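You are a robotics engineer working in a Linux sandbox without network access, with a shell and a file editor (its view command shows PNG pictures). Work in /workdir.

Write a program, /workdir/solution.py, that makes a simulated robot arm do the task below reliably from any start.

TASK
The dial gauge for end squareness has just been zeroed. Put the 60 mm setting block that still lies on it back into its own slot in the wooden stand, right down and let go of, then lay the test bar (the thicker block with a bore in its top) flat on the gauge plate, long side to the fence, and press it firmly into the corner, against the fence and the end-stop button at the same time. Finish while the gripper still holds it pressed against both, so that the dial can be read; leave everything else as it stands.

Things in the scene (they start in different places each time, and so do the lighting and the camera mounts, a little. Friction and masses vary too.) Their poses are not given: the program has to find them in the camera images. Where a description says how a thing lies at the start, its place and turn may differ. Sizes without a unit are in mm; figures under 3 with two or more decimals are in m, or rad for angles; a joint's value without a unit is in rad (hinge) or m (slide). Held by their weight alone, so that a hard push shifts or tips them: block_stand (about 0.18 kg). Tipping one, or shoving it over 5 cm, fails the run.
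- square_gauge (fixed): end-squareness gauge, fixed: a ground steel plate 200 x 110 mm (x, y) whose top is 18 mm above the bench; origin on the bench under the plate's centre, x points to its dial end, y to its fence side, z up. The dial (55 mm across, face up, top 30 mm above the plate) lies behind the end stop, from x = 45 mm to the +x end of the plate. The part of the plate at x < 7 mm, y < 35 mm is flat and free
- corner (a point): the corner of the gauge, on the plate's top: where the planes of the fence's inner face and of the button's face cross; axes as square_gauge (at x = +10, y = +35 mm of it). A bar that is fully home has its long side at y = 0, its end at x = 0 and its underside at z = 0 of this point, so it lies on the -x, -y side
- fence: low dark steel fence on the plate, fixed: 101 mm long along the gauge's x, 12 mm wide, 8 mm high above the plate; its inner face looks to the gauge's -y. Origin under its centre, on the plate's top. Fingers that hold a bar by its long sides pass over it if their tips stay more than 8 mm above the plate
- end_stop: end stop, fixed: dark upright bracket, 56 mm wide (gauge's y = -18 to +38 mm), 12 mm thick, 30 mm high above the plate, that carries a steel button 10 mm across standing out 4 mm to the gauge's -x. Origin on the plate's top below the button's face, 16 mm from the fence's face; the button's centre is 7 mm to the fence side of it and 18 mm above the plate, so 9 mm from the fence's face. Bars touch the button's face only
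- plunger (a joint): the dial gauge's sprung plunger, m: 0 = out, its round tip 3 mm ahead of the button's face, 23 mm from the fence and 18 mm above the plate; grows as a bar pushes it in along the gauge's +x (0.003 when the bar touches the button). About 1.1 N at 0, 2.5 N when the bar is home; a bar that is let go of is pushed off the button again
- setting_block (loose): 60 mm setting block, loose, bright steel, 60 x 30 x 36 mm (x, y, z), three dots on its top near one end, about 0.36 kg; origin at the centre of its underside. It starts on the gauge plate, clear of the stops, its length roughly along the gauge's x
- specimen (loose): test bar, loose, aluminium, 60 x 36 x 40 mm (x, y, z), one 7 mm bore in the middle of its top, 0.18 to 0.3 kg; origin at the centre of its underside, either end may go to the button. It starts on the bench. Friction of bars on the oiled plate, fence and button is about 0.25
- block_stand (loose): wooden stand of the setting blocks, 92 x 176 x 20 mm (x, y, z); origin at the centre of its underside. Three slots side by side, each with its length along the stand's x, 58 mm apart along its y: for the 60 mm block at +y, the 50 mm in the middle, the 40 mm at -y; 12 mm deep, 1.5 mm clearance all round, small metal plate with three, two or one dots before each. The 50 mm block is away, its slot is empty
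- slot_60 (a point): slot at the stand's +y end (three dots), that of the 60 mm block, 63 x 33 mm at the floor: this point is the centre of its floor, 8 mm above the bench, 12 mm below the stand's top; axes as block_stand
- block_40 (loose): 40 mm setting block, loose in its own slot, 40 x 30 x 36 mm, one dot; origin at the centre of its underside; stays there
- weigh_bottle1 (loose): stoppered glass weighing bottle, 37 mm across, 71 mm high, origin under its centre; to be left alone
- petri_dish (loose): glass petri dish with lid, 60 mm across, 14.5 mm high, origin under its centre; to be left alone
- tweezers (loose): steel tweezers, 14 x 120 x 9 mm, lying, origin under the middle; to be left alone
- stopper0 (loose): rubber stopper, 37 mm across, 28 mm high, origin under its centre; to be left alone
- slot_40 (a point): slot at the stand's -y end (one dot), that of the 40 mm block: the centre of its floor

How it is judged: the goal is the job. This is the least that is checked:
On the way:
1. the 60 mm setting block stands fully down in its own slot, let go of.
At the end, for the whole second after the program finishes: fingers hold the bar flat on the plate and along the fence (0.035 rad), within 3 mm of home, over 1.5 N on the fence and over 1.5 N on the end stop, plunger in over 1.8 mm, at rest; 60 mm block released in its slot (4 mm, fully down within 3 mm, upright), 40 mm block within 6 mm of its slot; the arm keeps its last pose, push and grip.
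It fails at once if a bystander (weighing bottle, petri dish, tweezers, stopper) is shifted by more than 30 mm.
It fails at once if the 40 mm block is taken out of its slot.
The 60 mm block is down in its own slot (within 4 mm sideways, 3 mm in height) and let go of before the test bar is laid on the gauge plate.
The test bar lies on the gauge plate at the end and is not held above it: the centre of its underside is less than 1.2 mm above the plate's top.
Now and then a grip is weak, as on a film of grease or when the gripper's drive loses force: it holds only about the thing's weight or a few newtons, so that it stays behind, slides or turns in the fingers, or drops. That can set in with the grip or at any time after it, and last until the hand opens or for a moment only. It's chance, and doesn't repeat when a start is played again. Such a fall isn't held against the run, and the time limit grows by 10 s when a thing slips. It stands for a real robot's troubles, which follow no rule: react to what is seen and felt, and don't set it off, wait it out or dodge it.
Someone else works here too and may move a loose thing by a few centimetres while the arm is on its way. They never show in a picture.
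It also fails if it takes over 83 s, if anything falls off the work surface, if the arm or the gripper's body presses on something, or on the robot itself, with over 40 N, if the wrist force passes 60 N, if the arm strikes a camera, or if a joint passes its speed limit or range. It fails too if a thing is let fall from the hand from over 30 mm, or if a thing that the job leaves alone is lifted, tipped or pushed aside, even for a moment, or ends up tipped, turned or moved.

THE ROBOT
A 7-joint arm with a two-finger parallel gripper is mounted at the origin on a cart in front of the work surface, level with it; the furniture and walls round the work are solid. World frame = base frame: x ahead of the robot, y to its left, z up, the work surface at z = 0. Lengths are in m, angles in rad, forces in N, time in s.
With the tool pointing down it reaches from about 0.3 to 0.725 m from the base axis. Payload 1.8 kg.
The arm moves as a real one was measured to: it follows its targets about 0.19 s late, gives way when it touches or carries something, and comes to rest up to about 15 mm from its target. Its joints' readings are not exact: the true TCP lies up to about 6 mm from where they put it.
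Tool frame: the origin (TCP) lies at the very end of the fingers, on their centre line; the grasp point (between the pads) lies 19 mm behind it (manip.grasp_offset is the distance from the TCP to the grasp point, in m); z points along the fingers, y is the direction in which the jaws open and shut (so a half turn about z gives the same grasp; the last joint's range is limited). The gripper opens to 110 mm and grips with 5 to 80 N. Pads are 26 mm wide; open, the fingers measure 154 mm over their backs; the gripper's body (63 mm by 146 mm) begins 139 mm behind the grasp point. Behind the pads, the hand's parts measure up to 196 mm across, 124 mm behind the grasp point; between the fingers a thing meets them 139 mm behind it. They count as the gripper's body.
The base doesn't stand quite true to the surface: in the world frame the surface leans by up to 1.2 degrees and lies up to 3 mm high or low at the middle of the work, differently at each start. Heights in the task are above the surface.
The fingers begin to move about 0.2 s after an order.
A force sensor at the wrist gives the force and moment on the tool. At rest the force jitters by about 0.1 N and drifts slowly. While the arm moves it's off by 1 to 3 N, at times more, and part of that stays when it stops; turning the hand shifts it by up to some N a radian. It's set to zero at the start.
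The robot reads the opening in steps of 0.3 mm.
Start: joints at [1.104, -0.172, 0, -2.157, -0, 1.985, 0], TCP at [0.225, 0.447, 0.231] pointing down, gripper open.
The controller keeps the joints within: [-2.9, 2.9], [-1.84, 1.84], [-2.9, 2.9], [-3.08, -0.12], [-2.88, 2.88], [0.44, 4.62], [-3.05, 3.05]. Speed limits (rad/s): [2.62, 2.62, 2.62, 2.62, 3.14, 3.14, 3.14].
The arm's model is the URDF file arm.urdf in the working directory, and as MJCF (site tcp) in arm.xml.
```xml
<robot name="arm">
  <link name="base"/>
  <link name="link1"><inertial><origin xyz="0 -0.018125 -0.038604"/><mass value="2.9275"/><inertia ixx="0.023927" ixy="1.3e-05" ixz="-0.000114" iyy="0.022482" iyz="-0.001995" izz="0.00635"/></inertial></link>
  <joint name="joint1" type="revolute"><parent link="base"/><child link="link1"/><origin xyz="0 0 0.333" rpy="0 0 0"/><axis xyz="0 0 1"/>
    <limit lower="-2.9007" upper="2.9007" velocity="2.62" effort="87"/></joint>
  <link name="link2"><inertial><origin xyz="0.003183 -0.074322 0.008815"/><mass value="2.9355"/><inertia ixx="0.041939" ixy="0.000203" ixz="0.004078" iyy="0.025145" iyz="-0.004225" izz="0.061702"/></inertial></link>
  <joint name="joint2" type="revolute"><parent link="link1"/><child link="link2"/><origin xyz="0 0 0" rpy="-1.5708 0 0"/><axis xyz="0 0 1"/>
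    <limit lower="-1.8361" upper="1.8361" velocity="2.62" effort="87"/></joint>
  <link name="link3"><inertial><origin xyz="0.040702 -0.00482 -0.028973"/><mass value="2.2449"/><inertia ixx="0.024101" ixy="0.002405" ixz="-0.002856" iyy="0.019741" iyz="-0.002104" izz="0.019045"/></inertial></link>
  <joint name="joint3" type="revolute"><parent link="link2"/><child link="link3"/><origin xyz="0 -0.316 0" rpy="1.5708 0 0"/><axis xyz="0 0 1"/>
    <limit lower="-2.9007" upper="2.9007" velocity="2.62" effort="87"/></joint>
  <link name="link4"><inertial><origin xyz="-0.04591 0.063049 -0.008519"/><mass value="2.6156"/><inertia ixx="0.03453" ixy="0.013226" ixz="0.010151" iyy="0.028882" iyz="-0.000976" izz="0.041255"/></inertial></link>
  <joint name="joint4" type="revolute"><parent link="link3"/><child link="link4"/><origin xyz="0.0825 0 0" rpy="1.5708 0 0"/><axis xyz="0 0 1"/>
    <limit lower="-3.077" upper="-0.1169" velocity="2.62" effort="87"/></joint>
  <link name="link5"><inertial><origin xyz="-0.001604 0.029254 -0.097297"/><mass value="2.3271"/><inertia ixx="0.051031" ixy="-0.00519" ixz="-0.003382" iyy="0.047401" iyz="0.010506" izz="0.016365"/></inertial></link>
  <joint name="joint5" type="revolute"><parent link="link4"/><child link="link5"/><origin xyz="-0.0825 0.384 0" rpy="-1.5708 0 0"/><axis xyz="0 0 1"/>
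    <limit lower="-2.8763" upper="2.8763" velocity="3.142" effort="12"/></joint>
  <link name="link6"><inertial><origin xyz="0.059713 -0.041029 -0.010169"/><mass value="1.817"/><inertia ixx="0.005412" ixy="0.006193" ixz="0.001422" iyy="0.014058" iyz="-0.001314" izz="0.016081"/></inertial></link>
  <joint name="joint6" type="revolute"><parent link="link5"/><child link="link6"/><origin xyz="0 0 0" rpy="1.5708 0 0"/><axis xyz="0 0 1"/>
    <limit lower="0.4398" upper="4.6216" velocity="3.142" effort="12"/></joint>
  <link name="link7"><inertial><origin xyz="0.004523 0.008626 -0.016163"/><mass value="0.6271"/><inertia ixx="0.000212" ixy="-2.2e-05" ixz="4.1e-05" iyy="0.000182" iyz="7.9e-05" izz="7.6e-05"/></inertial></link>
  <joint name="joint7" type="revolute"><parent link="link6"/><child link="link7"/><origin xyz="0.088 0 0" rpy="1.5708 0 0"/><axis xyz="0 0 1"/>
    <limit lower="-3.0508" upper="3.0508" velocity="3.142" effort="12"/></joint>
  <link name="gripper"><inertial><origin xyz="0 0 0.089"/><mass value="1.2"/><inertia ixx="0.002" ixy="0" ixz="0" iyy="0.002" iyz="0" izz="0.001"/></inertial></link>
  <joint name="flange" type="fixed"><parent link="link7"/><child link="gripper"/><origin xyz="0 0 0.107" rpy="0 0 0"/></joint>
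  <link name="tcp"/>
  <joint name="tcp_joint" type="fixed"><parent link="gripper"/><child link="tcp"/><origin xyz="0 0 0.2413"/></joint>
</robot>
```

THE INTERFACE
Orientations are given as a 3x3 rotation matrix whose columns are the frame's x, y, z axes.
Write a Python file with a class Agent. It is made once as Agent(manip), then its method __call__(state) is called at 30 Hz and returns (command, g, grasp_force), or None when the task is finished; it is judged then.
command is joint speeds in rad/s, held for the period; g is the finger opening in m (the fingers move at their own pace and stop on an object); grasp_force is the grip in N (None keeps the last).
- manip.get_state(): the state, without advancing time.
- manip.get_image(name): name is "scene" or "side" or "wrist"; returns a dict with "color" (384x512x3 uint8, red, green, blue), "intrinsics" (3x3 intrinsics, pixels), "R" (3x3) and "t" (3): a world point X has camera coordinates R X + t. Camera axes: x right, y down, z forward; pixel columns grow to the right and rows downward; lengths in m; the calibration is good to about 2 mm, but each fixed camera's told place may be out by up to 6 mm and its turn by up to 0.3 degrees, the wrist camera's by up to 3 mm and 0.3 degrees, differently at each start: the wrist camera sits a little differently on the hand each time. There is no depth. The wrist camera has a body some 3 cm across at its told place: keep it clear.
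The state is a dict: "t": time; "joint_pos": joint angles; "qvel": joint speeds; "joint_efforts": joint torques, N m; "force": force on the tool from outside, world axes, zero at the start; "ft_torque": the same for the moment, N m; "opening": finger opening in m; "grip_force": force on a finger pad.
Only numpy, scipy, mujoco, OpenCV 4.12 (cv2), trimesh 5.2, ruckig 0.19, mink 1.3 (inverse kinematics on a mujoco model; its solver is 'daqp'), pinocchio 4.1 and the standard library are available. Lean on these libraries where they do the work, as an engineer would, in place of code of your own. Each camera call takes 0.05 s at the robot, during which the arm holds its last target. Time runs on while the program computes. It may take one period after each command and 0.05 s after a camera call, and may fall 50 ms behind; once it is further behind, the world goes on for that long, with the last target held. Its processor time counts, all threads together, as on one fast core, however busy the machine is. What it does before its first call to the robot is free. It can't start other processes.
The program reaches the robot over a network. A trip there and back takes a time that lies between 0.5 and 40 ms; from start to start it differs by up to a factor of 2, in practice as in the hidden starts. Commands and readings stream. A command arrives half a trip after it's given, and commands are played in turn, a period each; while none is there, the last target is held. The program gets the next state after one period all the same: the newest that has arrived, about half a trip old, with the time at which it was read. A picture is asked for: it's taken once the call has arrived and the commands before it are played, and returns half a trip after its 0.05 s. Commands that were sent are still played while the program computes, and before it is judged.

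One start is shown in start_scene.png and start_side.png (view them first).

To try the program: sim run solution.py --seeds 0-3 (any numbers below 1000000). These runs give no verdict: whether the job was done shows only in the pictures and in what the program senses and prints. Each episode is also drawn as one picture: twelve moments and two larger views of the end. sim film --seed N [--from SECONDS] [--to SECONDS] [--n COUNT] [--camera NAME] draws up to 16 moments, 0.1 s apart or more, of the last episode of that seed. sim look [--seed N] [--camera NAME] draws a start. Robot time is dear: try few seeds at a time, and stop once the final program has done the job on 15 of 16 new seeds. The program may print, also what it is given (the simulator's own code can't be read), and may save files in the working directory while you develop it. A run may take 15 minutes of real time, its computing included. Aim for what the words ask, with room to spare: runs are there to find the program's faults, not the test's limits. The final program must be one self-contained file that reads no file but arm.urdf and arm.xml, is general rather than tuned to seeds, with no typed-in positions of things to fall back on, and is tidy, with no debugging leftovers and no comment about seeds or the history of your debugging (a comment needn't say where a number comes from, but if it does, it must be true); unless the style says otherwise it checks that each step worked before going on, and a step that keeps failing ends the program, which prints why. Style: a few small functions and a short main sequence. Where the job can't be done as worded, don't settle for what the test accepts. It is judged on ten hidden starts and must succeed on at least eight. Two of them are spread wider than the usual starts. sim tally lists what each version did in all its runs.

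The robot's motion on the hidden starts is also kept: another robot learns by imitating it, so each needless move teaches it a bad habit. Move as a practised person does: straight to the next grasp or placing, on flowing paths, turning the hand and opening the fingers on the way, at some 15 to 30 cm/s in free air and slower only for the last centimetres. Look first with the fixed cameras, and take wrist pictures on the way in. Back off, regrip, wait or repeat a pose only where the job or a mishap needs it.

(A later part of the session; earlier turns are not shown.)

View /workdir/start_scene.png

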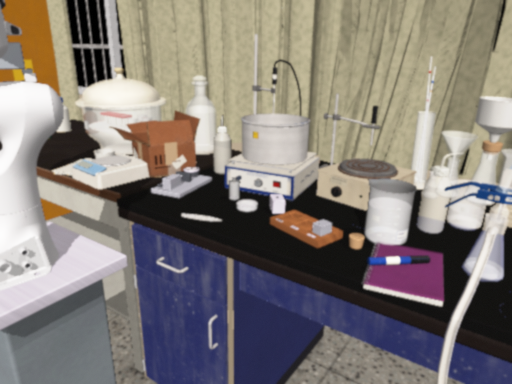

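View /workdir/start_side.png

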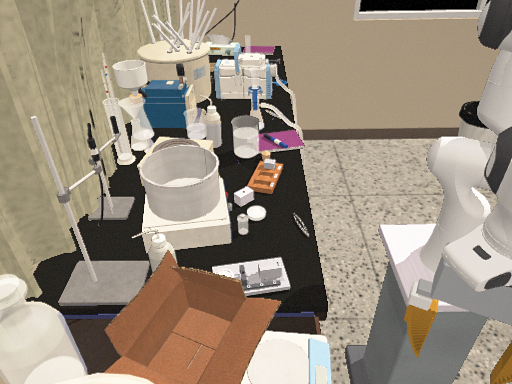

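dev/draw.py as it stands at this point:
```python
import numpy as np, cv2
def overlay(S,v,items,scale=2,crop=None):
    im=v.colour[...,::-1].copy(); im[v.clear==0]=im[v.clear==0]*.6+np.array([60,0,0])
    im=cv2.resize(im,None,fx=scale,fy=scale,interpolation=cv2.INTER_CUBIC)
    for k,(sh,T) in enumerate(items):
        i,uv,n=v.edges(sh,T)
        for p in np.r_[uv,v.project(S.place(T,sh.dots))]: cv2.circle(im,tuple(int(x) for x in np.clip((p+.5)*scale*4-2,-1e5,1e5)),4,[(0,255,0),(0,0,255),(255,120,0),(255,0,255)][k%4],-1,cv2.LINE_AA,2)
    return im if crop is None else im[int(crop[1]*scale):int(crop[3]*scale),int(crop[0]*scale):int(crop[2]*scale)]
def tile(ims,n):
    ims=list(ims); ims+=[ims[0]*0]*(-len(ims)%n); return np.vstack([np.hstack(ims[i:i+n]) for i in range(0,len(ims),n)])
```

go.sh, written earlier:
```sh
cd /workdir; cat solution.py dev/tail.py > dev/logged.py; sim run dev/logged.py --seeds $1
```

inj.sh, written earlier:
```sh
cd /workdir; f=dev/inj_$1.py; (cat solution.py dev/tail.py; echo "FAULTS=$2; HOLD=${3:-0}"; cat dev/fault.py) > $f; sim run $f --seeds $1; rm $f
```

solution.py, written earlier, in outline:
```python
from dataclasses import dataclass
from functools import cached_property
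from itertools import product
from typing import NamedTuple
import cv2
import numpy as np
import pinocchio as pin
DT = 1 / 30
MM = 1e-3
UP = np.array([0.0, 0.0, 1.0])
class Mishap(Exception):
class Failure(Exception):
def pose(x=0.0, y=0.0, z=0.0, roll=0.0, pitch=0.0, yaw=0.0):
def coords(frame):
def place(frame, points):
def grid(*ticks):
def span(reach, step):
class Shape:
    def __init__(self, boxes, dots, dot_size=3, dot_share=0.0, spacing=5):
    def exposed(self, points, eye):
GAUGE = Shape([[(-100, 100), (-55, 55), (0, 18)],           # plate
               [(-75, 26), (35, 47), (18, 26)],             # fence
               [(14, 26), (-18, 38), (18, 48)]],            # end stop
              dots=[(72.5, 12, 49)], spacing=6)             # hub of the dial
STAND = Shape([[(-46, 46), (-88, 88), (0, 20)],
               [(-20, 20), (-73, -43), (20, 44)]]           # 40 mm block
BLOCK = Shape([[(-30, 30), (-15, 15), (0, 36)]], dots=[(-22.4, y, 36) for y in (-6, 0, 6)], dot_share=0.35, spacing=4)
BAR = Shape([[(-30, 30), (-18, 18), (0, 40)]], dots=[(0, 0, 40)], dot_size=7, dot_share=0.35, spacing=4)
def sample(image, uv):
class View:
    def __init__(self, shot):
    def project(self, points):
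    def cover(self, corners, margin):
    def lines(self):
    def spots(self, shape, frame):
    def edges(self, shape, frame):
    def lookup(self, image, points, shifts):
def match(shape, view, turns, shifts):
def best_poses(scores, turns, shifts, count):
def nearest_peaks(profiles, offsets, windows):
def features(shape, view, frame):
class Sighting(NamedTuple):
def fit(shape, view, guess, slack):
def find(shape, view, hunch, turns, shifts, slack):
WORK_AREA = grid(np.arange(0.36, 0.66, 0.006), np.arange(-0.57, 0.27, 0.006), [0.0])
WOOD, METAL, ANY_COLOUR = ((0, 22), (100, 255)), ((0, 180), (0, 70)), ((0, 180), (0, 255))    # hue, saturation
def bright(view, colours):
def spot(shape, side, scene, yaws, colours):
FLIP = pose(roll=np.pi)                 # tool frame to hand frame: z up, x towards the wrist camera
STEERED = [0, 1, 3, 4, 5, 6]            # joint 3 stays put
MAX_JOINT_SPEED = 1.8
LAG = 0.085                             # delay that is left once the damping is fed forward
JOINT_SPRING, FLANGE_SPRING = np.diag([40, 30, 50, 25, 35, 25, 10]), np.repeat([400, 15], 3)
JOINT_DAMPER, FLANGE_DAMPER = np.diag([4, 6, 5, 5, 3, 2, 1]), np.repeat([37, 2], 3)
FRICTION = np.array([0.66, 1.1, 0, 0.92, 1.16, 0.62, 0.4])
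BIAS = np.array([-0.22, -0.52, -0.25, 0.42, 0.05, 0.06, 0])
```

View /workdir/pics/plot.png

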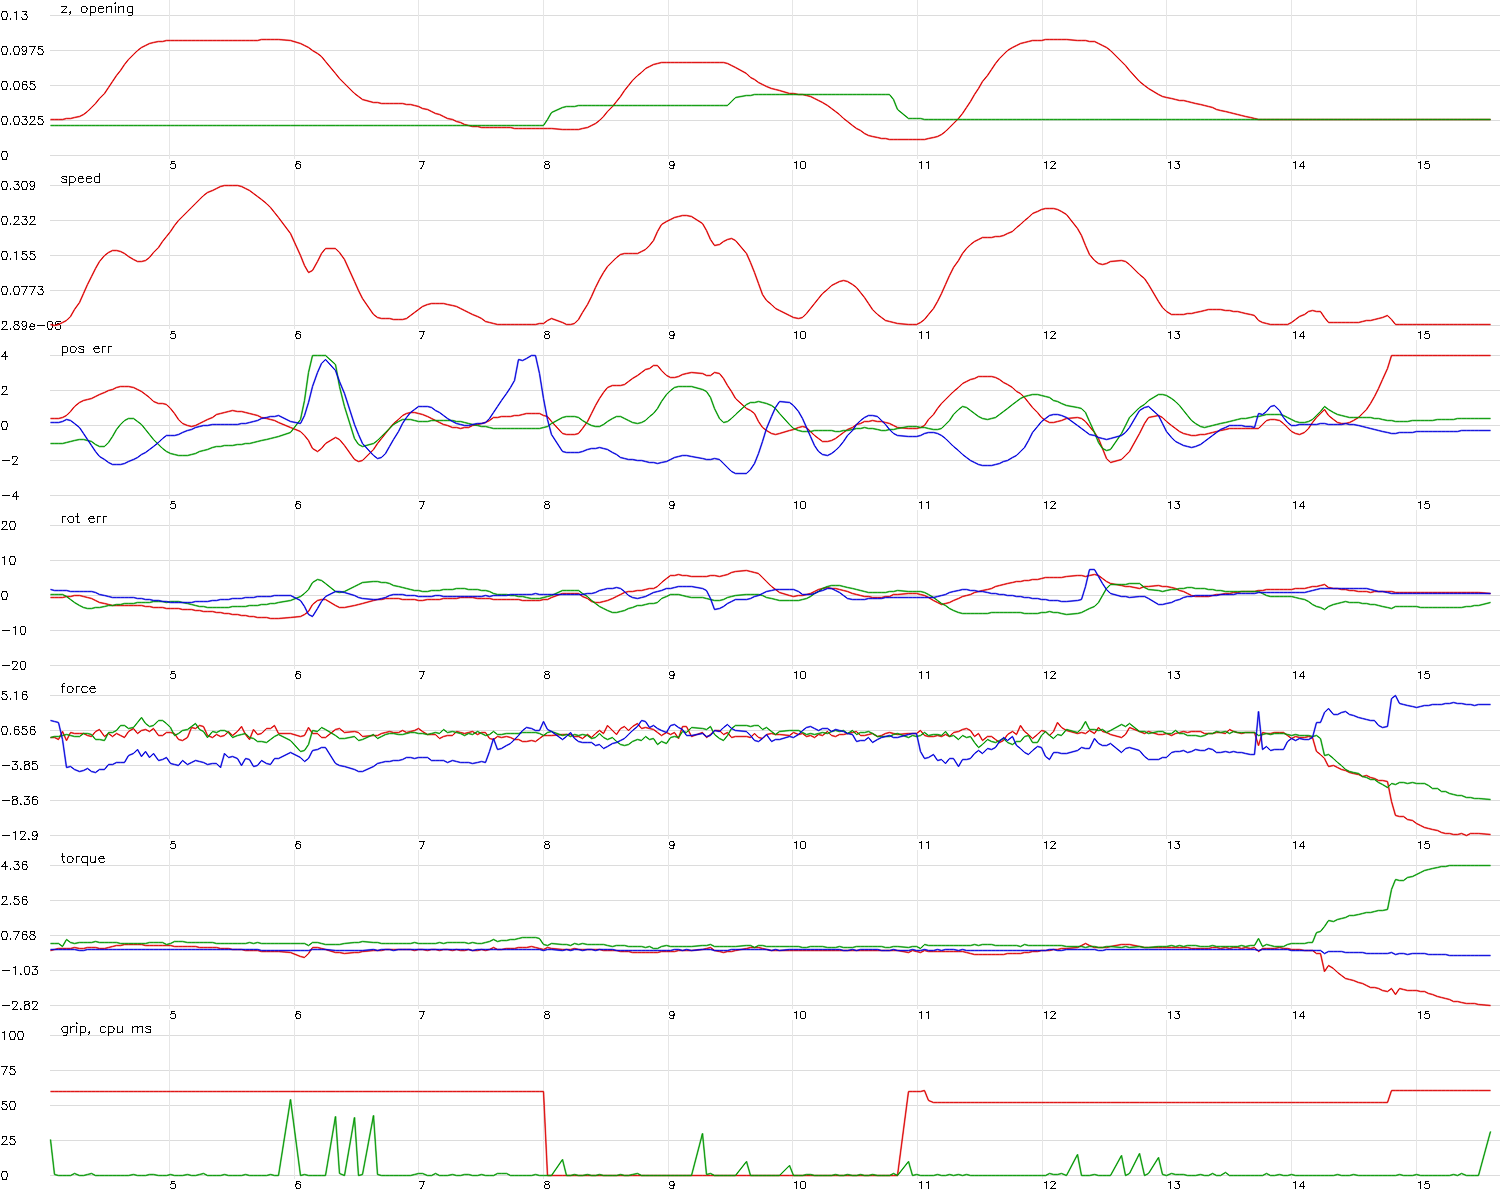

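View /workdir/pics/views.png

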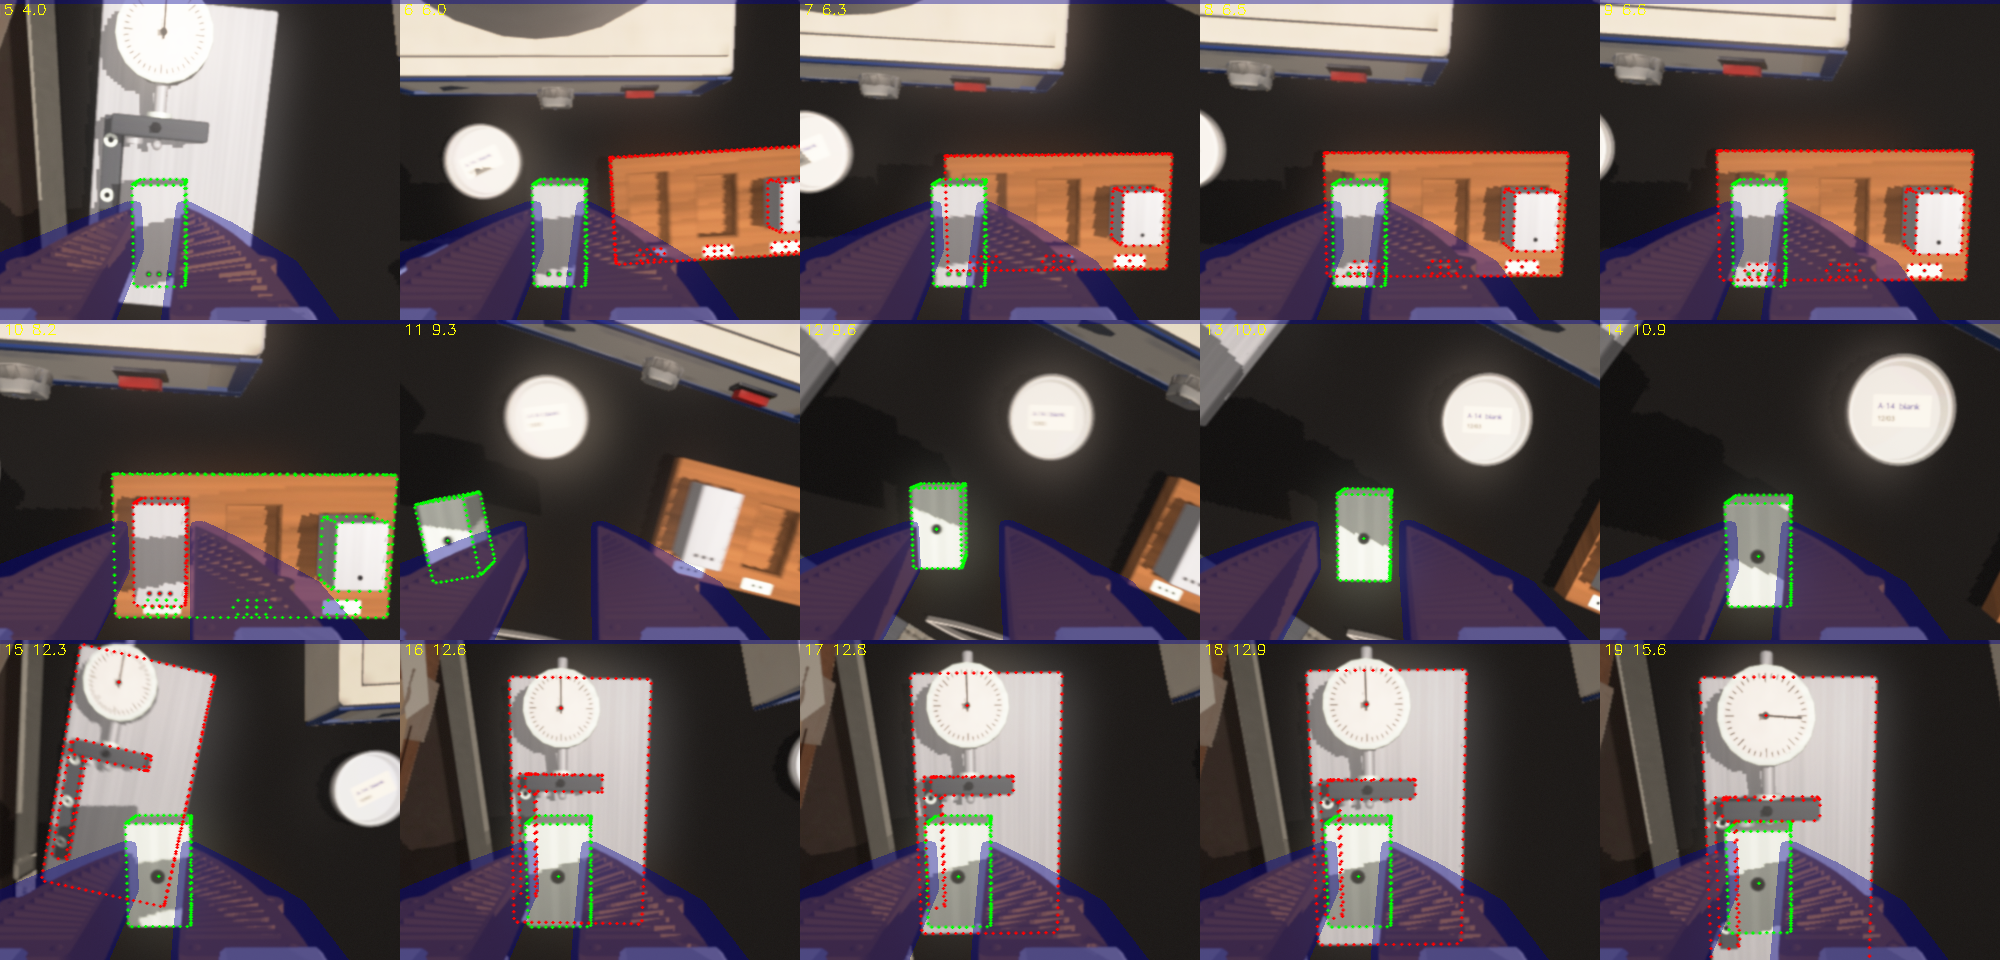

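```bash
cd /workdir && sh dev/inj.sh 201 "[('block','rim1')]"; awk 'length>120' solution.py; sim run solution.py --seeds 208-215
```

```text
seed 201: ran (18.29 s, 0.64 s of it while the program computed)
  peaks (forces smoothed over 0.04 s; joint_speed as a share of its limit): {'wrist_N': 16.09, 'joint_speed': 0.28}
  printed:
    inject rim
    7.9 s: the setting block missed its slot
    slot [ 0.21 -0.63 -0.42  0.36 -1.71 -3.5 ] 0.78
    home [-0.52 -0.29 -0.33 -2.42  2.03 -0.81] 0.8 felt [11.78  9.83 -6.19]
    Done: the setting block is in its slot and the test bar is pressed home.
    log 52254
seed 201 drawn, picture: /workdir/pics/film_94_201.png
1 run
seed 208: ran (18.21 s, 0.43 s of it while the program computed)
  peaks (forces smoothed over 0.04 s; joint_speed as a share of its limit): {'wrist_N': 15.99, 'joint_speed': 0.48}
  printed:
    Done: the setting block is in its slot and the test bar is pressed home.
seed 209: ran (18.69 s, 0.57 s of it while the program computed)
  peaks (forces smoothed over 0.04 s; joint_speed as a share of its limit): {'wrist_N': 15.73, 'joint_speed': 0.41}
  printed:
    Done: the setting block is in its slot and the test bar is pressed home.
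seed 210: ran (18.87 s, 0.45 s of it while the program computed)
  peaks (forces smoothed over 0.04 s; joint_speed as a share of its limit): {'wrist_N': 15.55, 'joint_speed': 0.4}; upsets: ['specimen was moved 23 mm at 3.3 s']
  printed:
    Done: the setting block is in its slot and the test bar is pressed home.
seed 211: ran (19.02 s, 0.58 s of it while the program computed)
  peaks (forces smoothed over 0.04 s; joint_speed as a share of its limit): {'wrist_N': 35.0, 'joint_speed': 0.53}; upsets: ['specimen was moved 22 mm at 3.1 s']
  printed:
    10.8 s: a finger came down on something at the test bar
    Done: the setting block is in its slot and the test bar is pressed home.
seed 212: ran (29.25 s, 0.68 s of it while the program computed)
  peaks (forces smoothed over 0.04 s; joint_speed as a share of its limit): {'wrist_N': 15.52, 'joint_speed': 0.46}
  printed:
    9.4 s: the setting block missed its slot
    10.8 s: the setting block missed its slot
    14.4 s: the setting block may sit askew in the fingers
    Done: the setting block is in its slot and the test bar is pressed home.
seed 213: ran (19.27 s, 0.52 s of it while the program computed)
  peaks (forces smoothed over 0.04 s; joint_speed as a share of its limit): {'wrist_N': 15.88, 'joint_speed': 0.43}
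  printed:
    Done: the setting block is in its slot and the test bar is pressed home.
seed 214: ran (16.82 s, 0.53 s of it while the program computed)
  peaks (forces smoothed over 0.04 s; joint_speed as a share of its limit): {'wrist_N': 15.77, 'joint_speed': 0.53}; upsets: ['specimen was moved 24 mm at 5.6 s']
  printed:
    Done: the setting block is in its slot and the test bar is pressed home.
seed 215: ran (17.28 s, 0.54 s of it while the program computed)
  peaks (forces smoothed over 0.04 s; joint_speed as a share of its limit): {'wrist_N': 15.92, 'joint_speed': 0.55}; upsets: ['specimen was moved 25 mm at 2.7 s']
  printed:
    Done: the setting block is in its slot and the test bar is pressed home.
seed 208 drawn, picture: /workdir/pics/film_102_208.png
seed 209 drawn, picture: /workdir/pics/film_102_209.png
seed 210 drawn, picture: /workdir/pics/film_102_210.png
seed 211 drawn, picture: /workdir/pics/film_102_211.png
seed 212 drawn, picture: /workdir/pics/film_102_212.png
seed 213 drawn, picture: /workdir/pics/film_102_213.png
seed 214 drawn, picture: /workdir/pics/film_102_214.png
seed 215 drawn, picture: /workdir/pics/film_102_215.png
8 run
```

```bash
cd /workdir && sim film --seed 211 --from 8.6 --to 13 --n 16 --camera wrist; sim film --seed 212 --from 4 --to 12 --n 16 --camera wrist
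```

```text
picture: /workdir/pics/part_1_211.png
picture: /workdir/pics/part_2_212.png
```

View /workdir/pics/part_1_211.png

View /workdir/pics/part_2_212.png

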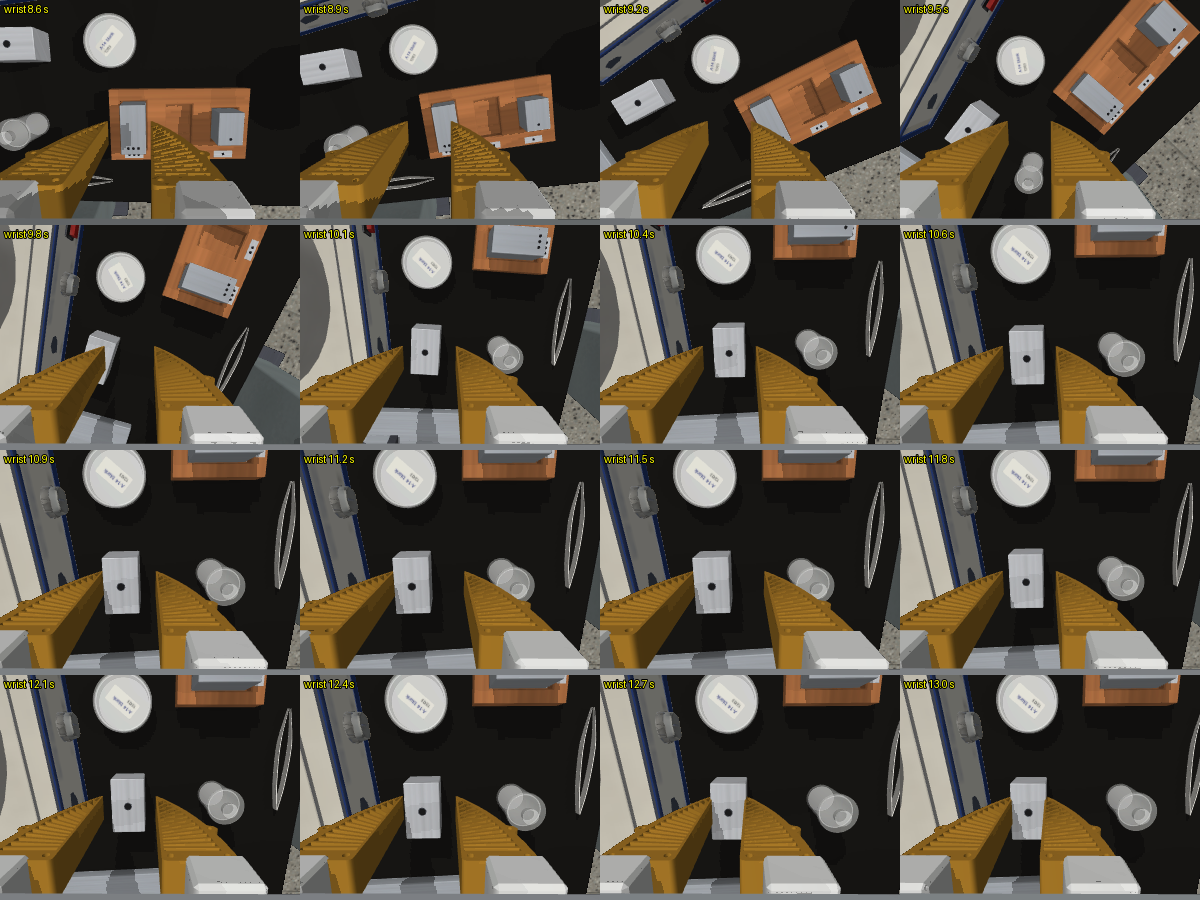

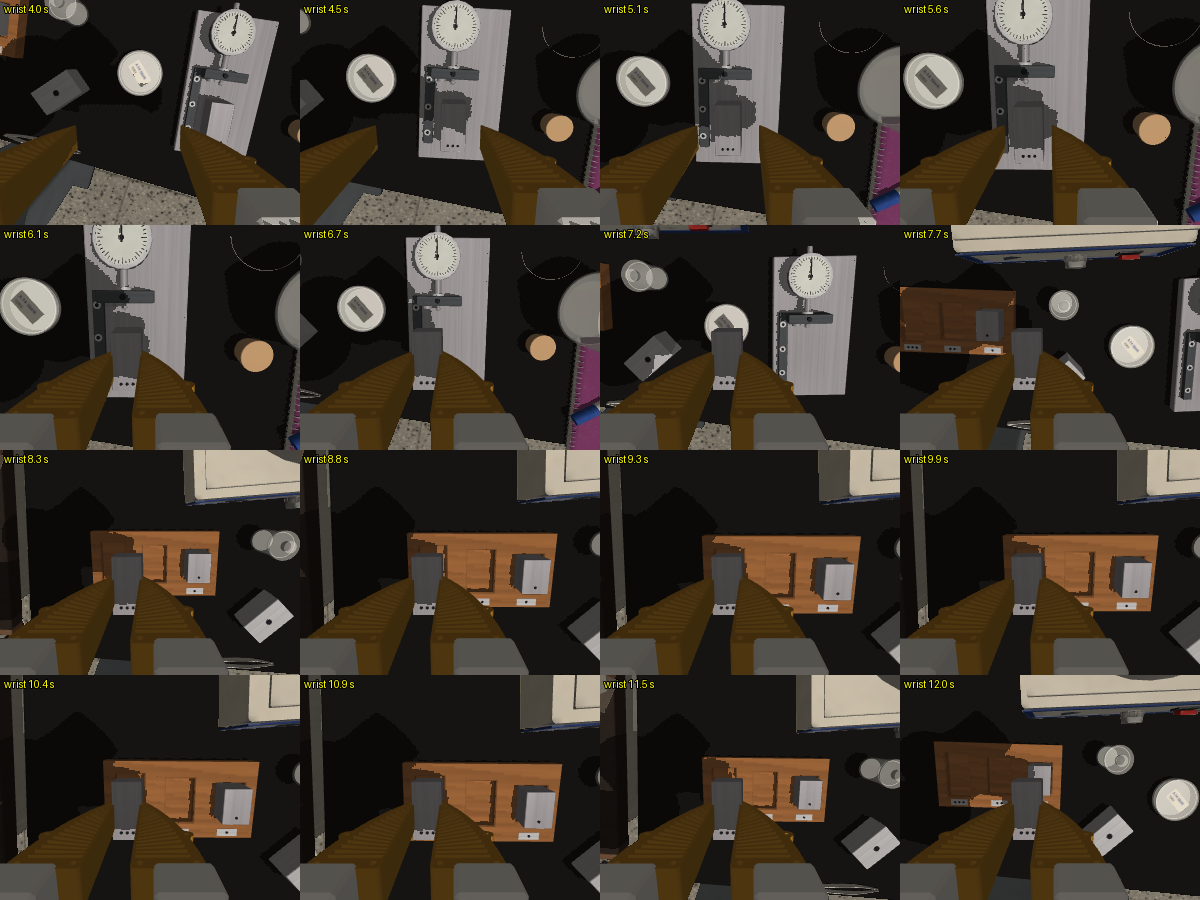

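```bash
cd /workdir && sh dev/go.sh 211-212 | tee /tmp/o; export OMP_NUM_THREADS=1; set -- $(grep -o 'log [0-9]*' /tmp/o | cut -d' ' -f2); python3 dev/show.py $1 8 14; cp pics/plot.png pics/p1.png; python3 dev/show.py $2 4 12; sim film --seed 211 --from 10.2 --to 13 --n 4 --camera side
```

```text
seed 211: ran (19.22 s, 0.56 s of it while the program computed)
  peaks (forces smoothed over 0.04 s; joint_speed as a share of its limit): {'wrist_N': 35.28, 'joint_speed': 0.53}; upsets: ['specimen was moved 22 mm at 3.0 s']
  printed:
    slot [ 0.53 -0.99 -0.01 -0.62 -1.71 -3.96] 0.79
    10.9 s: a finger came down on something at the test bar
    home [  -1.14    0.3    -2.63    0.53   -0.59 3141.27] 0.83 felt [12.02  9.93 -5.79]
    Done: the setting block is in its slot and the test bar is pressed home.
    log 39228
seed 212: ran (18.6 s, 0.62 s of it while the program computed)
  peaks (forces smoothed over 0.04 s; joint_speed as a share of its limit): {'wrist_N': 15.78, 'joint_speed': 0.46}
  printed:
    slot [ 0.9   0.07 -0.26  0.17  0.13 -0.71] 0.78
    home [-0.88 -0.19 -1.32 -1.13  2.11 -2.03] 0.81 felt [11.8   9.92 -5.94]
    Done: the setting block is in its slot and the test bar is pressed home.
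    log 33860
seed 211 drawn, picture: /workdir/pics/film_104_211.png
seed 212 drawn, picture: /workdir/pics/film_104_212.png
2 run
11 8.25 z26 STAND [ 484.4 -312.2    1.    -2.8    3.2   47.8] 0.60 BLOCK [ 481.7 -255.6    7.3   -3.5    1.5   43.9] 0.79
12 9.72 z87 BAR [ 575.1 -115.2    1.3    2.1    3.  1596.9] 0.93
13 10.07 z87 BAR [ 575.1 -115.     0.7    2.     3.2 1596.5] 0.53
14 10.36 z81 BAR [ 574.6 -115.3    0.5    1.8    3.3 1608.3] 0.95
15 11.48 z30 BAR [ 575.3 -114.7    0.1    3.6    2.9 1621. ] 0.90
16 11.53 z30 BAR [ 575.3 -114.7    0.1    3.6    3.  1621.2] 0.90
17 11.88 z33 BAR [ 575.4 -114.9    0.7    2.1    3.2 1610.1] 0.89
18 12.83 z28 BAR(h) [  -0.6   -0.9  -27.7    0.1   -9.9 3140.8] 0.93
3 4.33 z98 GAUGE [ 536.9 -417.7    7.4  -12.9   -4.8  177.3] 0.58 BLOCK [  513.9  -381.4    24.8    12.5     4.5 -2960.5] 0.35
4 4.71 z84 GAUGE [ 536.3 -417.6    5.8  -16.1   -7.1  178.9] 0.78 BLOCK [ 491.5 -417.2   23.2  -16.4   -6.4  204.7] 0.64
5 4.98 z76 GAUGE [ 535.7 -416.3    5.1  -14.5   -1.9  180.7] 0.88 BLOCK [ 490.7 -416.2   23.   -14.5   -1.6  187.9] 0.76
6 5.93 z41 BLOCK(h) [  0.9   0.2 -17.8  -0.1  14.6  -1.1] 0.52
7 8.12 z105 BLOCK(h) [  0.9   0.4 -18.   -0.2  14.5  -1.9] 0.69 STAND [531.2 -33.3   9.8 -14.6  -2.6  89.1] 0.55
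8 8.47 z88 BLOCK(h) [  0.8   0.5 -18.1  -0.2  14.3  -2.2] 0.69 STAND [531.7 -34.    4.4 -15.2  -3.   91.1] 0.66
9 8.62 z73 BLOCK(h) [  0.7   0.4 -18.2  -0.3  14.3  -3.4] 0.64 STAND [531.9 -34.3   3.8 -14.9  -3.1  91. ] 0.66
10 8.77 z60 BLOCK(h) [  0.7   0.6 -18.3  -0.3  14.1  -3.3] 0.65 STAND [532.3 -34.4   3.8 -14.6  -3.2  91.2] 0.68
11 9.92 z27 STAND [532.3 -34.    4.4 -14.2  -3.1  93. ] 0.61 BLOCK [527.3  23.7   9.8 -14.1  -2.9  92.3] 0.78
12 11.22 z86 BAR [ 467.8 -198.5    6.    -6.7  -12.3 -746.3] 0.63
13 11.57 z78 BAR [ 467.3 -197.     2.5   -7.8  -12.3 -707.4] 0.92
14 11.93 z59 BAR [ 467.5 -195.8    2.2   -7.8  -12.1 -700.8] 0.95
picture: /workdir/pics/part_3_211.png
```

View /workdir/pics/part_3_211.png

View /workdir/pics/p1.png

View /workdir/pics/views.png

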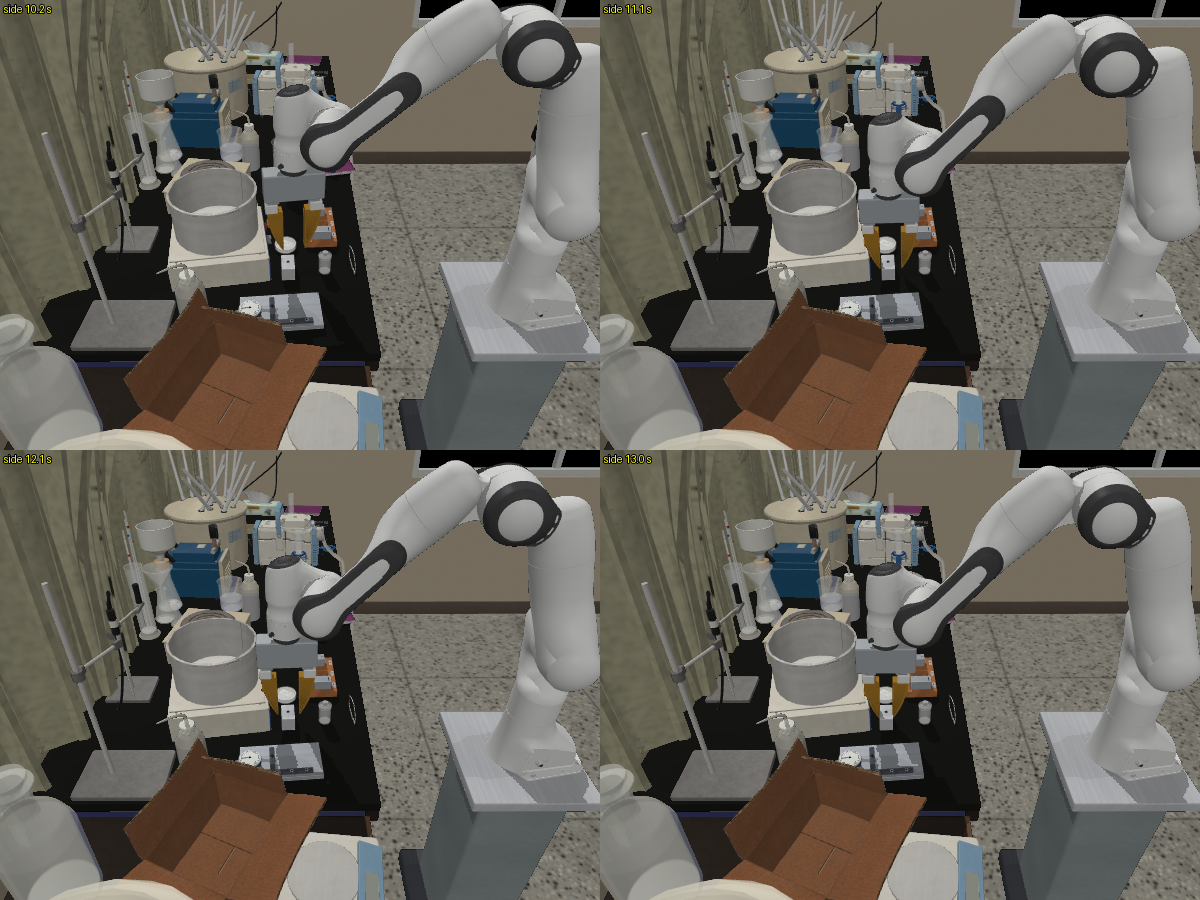

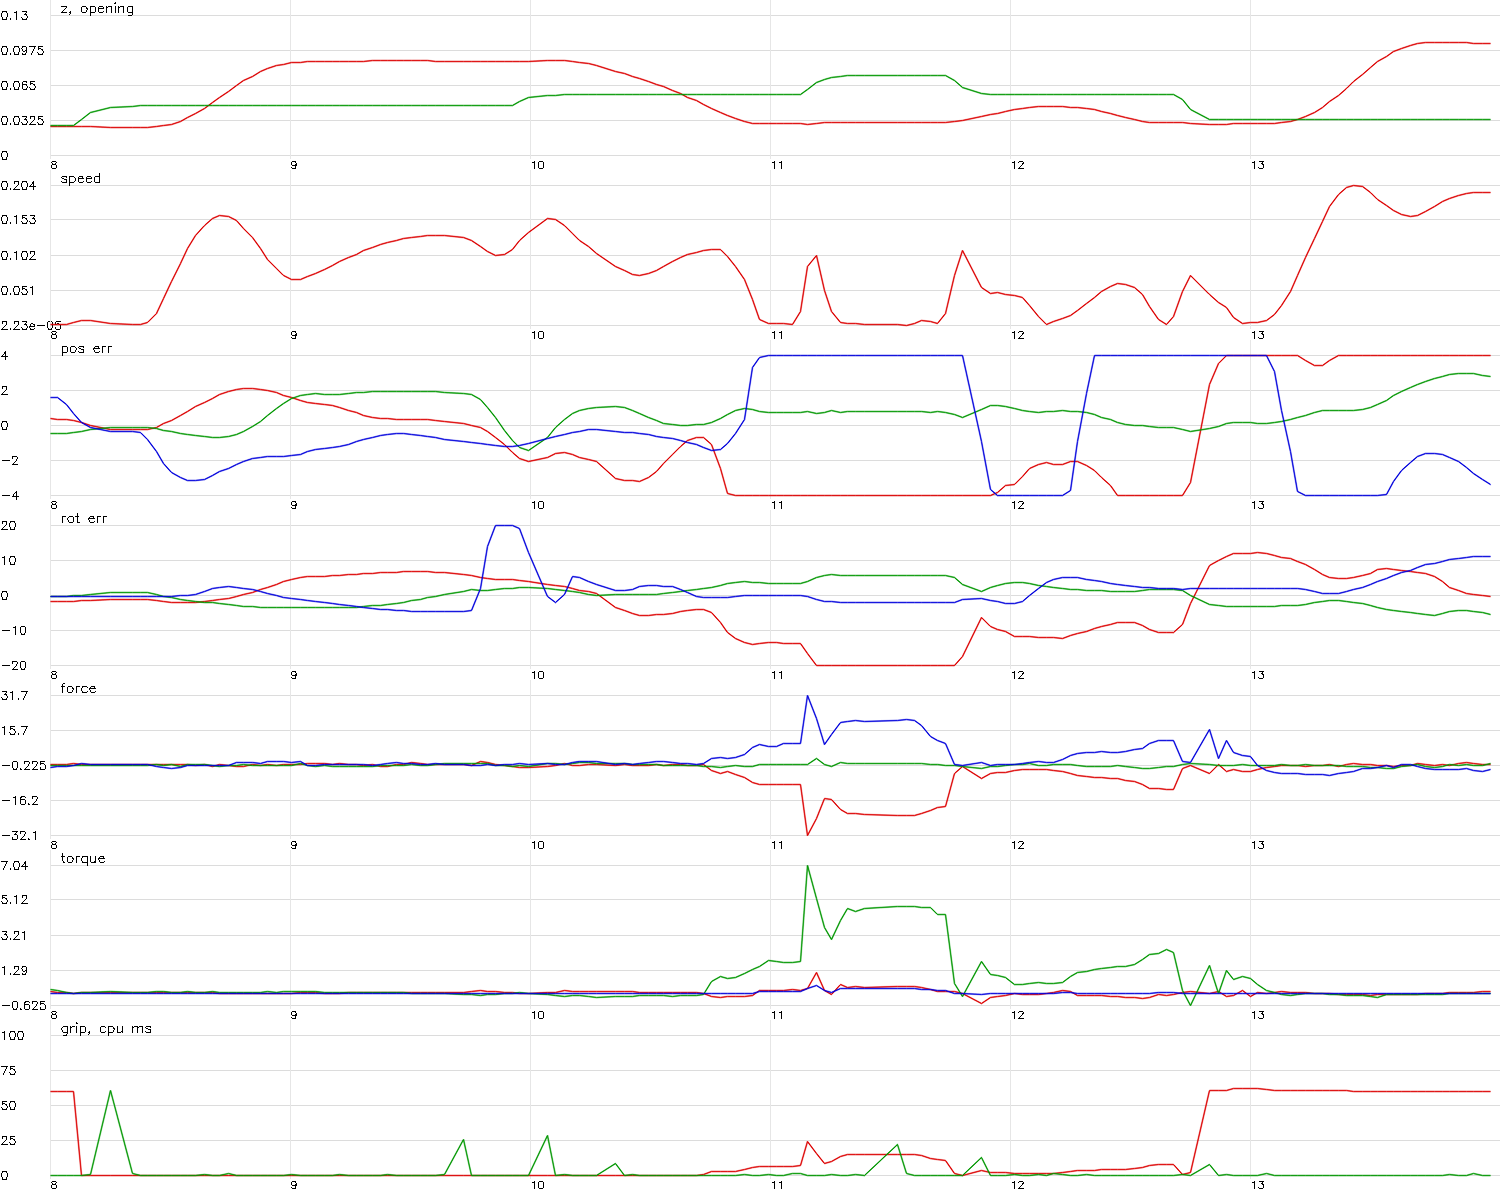

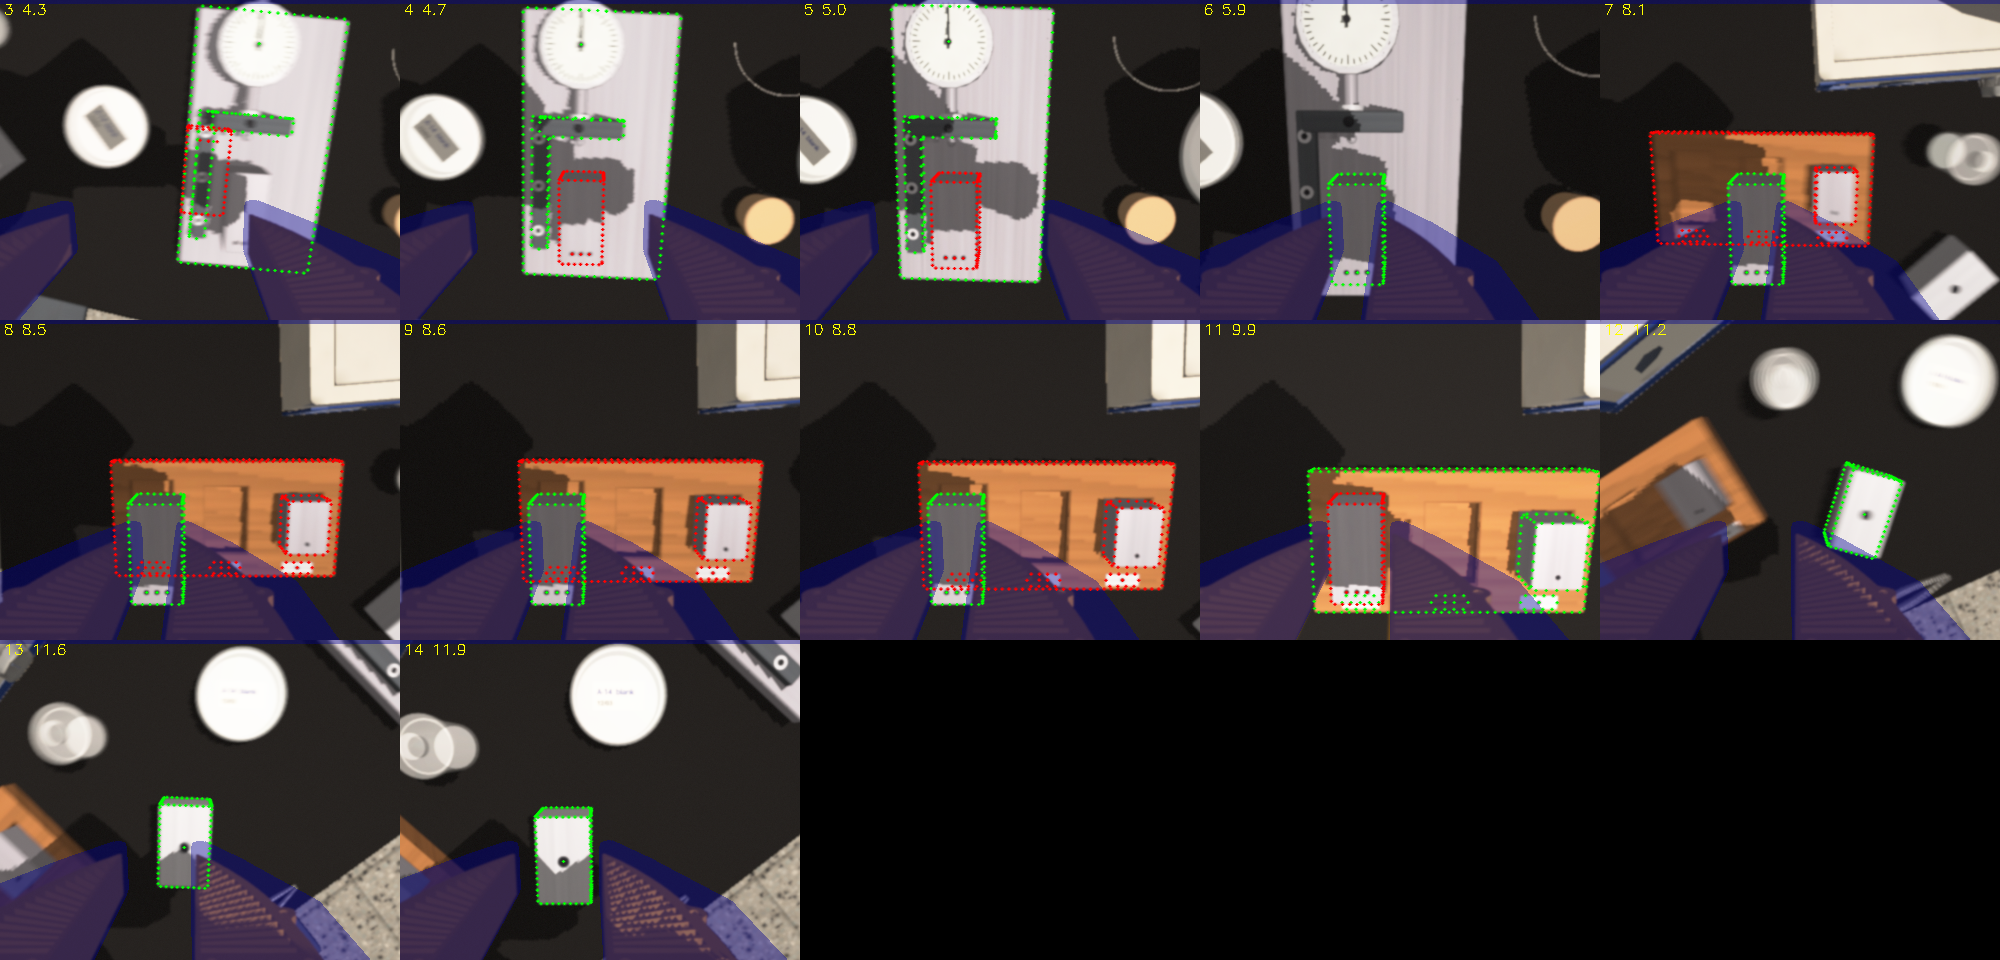

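```bash
cd /workdir && sim film --seed 212 --from 8.5 --to 10.0 --n 16 --camera wrist; ls -t pics | head -3; OMP_NUM_THREADS=1 python3 - <<'E'
import pickle,numpy as np,sys
sys.path.insert(0,'.'); sys.path.insert(0,'dev')
from solution import *
import solution as S
from draw import *
np.set_printoptions(precision=2,suppress=True,linewidth=200)
L=pickle.load(open('data/run_33860.pkl','rb'))
class M:
    def __init__(s,L): s.L=L
    def get_image(s,n): return [x for x in s.L['shots'] if x['name']==n][0]
    def get_state(s): return s.L['ticks'][0]
J=Scene(M(L),Arm(M(L))); J.survey(); rng=np.random.default_rng(0)
def vw(i):
    sh=L['shots'][i]; v=View(sh); hand=pin.SE3(sh['R'],sh['t']).actInv(J.mount)
    for side in (1,-1): v.cover(place(hand,(FINGER+[0,sh['opening']/2,0])*[1,side,1]),5)
    return v,hand
for k in range(14):
    J.held=J.block; J.grip=pose(rng.normal()*.0015,0,-.018+rng.normal()*.001,0,.0146,0); s=str(coords(J.grip)[[0,2]]*1e3)
    for i in (6,7,8,9,10):
        v,hand=vw(i); J.check_grip(v,hand,i==6); s+=' | %s %.2f'%(coords(J.grip)[[0,1,2,5]]*1e3,J.block.support)
    print(s)
E
```

```text
picture: /workdir/pics/part_4_212.png
part_4_212.png
part_3_211.png
views.png
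[  0.19 -18.13] | [  0.79   0.3  -18.05  -1.02] 0.53 | [  0.8    0.46 -18.11  -1.81] 0.69 | [  0.79   0.55 -18.2   -2.11] 0.69 | [  0.71   0.41 -18.29  -3.33] 0.64 | [  0.72   0.6  -18.37  -3.2 ] 0.65
[  0.96 -17.9 ] | [  0.86   0.23 -17.83  -1.1 ] 0.52 | [  0.85   0.43 -17.98  -1.89] 0.69 | [  0.82   0.54 -18.12  -2.2 ] 0.69 | [  0.73   0.4  -18.23  -3.41] 0.64 | [  0.73   0.59 -18.34  -3.28] 0.64
[ -0.8  -17.64] | [  0.92   0.13 -17.62  -1.19] 0.51 | [  0.89   0.4  -17.85  -1.97] 0.68 | [  0.84   0.53 -18.04  -2.27] 0.69 | [  0.74   0.4  -18.2   -3.49] 0.64 | [  0.74   0.59 -18.32  -3.35] 0.64
[  1.96 -17.05] | [  1.09   0.01 -17.08  -1.33] 0.51 | [  1.     0.35 -17.57  -2.09] 0.68 | [  0.9    0.5  -17.9   -2.36] 0.69 | [  0.78   0.38 -18.1   -3.57] 0.64 | [  0.76   0.57 -18.25  -3.44] 0.64
[ -1.06 -19.27] | [  0.48   0.58 -19.05  -0.68] 0.54 | [  0.6    0.58 -18.67  -1.48] 0.69 | [  0.67   0.61 -18.51  -1.83] 0.69 | [  0.64   0.46 -18.47  -3.  ] 0.64 | [  0.69   0.62 -18.47  -2.83] 0.65
[ -0.93 -17.96] | [  0.83   0.23 -17.9   -1.09] 0.52 | [  0.84   0.43 -18.02  -1.88] 0.69 | [  0.81   0.54 -18.13  -2.18] 0.69 | [  0.72   0.41 -18.24  -3.4 ] 0.64 | [  0.73   0.59 -18.35  -3.25] 0.64
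[ -3.49 -18.22] | [  0.74   0.42 -18.16  -0.9 ] 0.54 | [  0.77   0.5  -18.2   -1.7 ] 0.69 | [  0.76   0.56 -18.25  -2.02] 0.69 | [  0.71   0.42 -18.3   -3.24] 0.64 | [  0.72   0.61 -18.39  -3.11] 0.64
[ -1.87 -18.73] | [  0.63   0.41 -18.58  -0.89] 0.53 | [  0.71   0.51 -18.38  -1.68] 0.69 | [  0.73   0.57 -18.35  -2.01] 0.69 | [  0.68   0.43 -18.37  -3.23] 0.64 | [  0.71   0.61 -18.41  -3.07] 0.65
[ -0.82 -18.32] | [  0.74   0.33 -18.21  -0.98] 0.53 | [  0.77   0.48 -18.19  -1.78] 0.69 | [  0.77   0.56 -18.24  -2.09] 0.69 | [  0.7    0.42 -18.31  -3.3 ] 0.64 | [  0.72   0.6  -18.38  -3.17] 0.65
[  0.62 -16.96] | [  1.11  -0.01 -17.03  -1.34] 0.51 | [  1.01   0.34 -17.54  -2.09] 0.68 | [  0.9    0.49 -17.88  -2.36] 0.69 | [  0.79   0.38 -18.08  -3.58] 0.64 | [  0.76   0.57 -18.25  -3.44] 0.64
[ -0.19 -16.63] | [  1.2   -0.12 -16.76  -1.41] 0.50 | [  1.07   0.3  -17.34  -2.14] 0.67 | [  0.95   0.47 -17.77  -2.4 ] 0.69 | [  0.8    0.36 -18.04  -3.62] 0.65 | [  0.77   0.56 -18.24  -3.5 ] 0.64
[ -1.   -17.65] | [  0.92   0.15 -17.63  -1.18] 0.52 | [  0.89   0.4  -17.87  -1.97] 0.68 | [  0.84   0.52 -18.06  -2.25] 0.69 | [  0.74   0.4  -18.2   -3.47] 0.64 | [  0.74   0.59 -18.33  -3.33] 0.64
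[  1.36 -17.91] | [  0.86   0.23 -17.84  -1.1 ] 0.52 | [  0.85   0.43 -17.99  -1.87] 0.69 | [  0.81   0.54 -18.12  -2.18] 0.69 | [  0.72   0.41 -18.23  -3.4 ] 0.64 | [  0.73   0.59 -18.34  -3.26] 0.65
[ -1.12 -18.92] | [  0.57   0.49 -18.74  -0.79] 0.54 | [  0.67   0.54 -18.49  -1.6 ] 0.69 | [  0.71   0.59 -18.42  -1.94] 0.69 | [  0.67   0.44 -18.39  -3.12] 0.64 | [  0.7    0.62 -18.44  -2.99] 0.65
```

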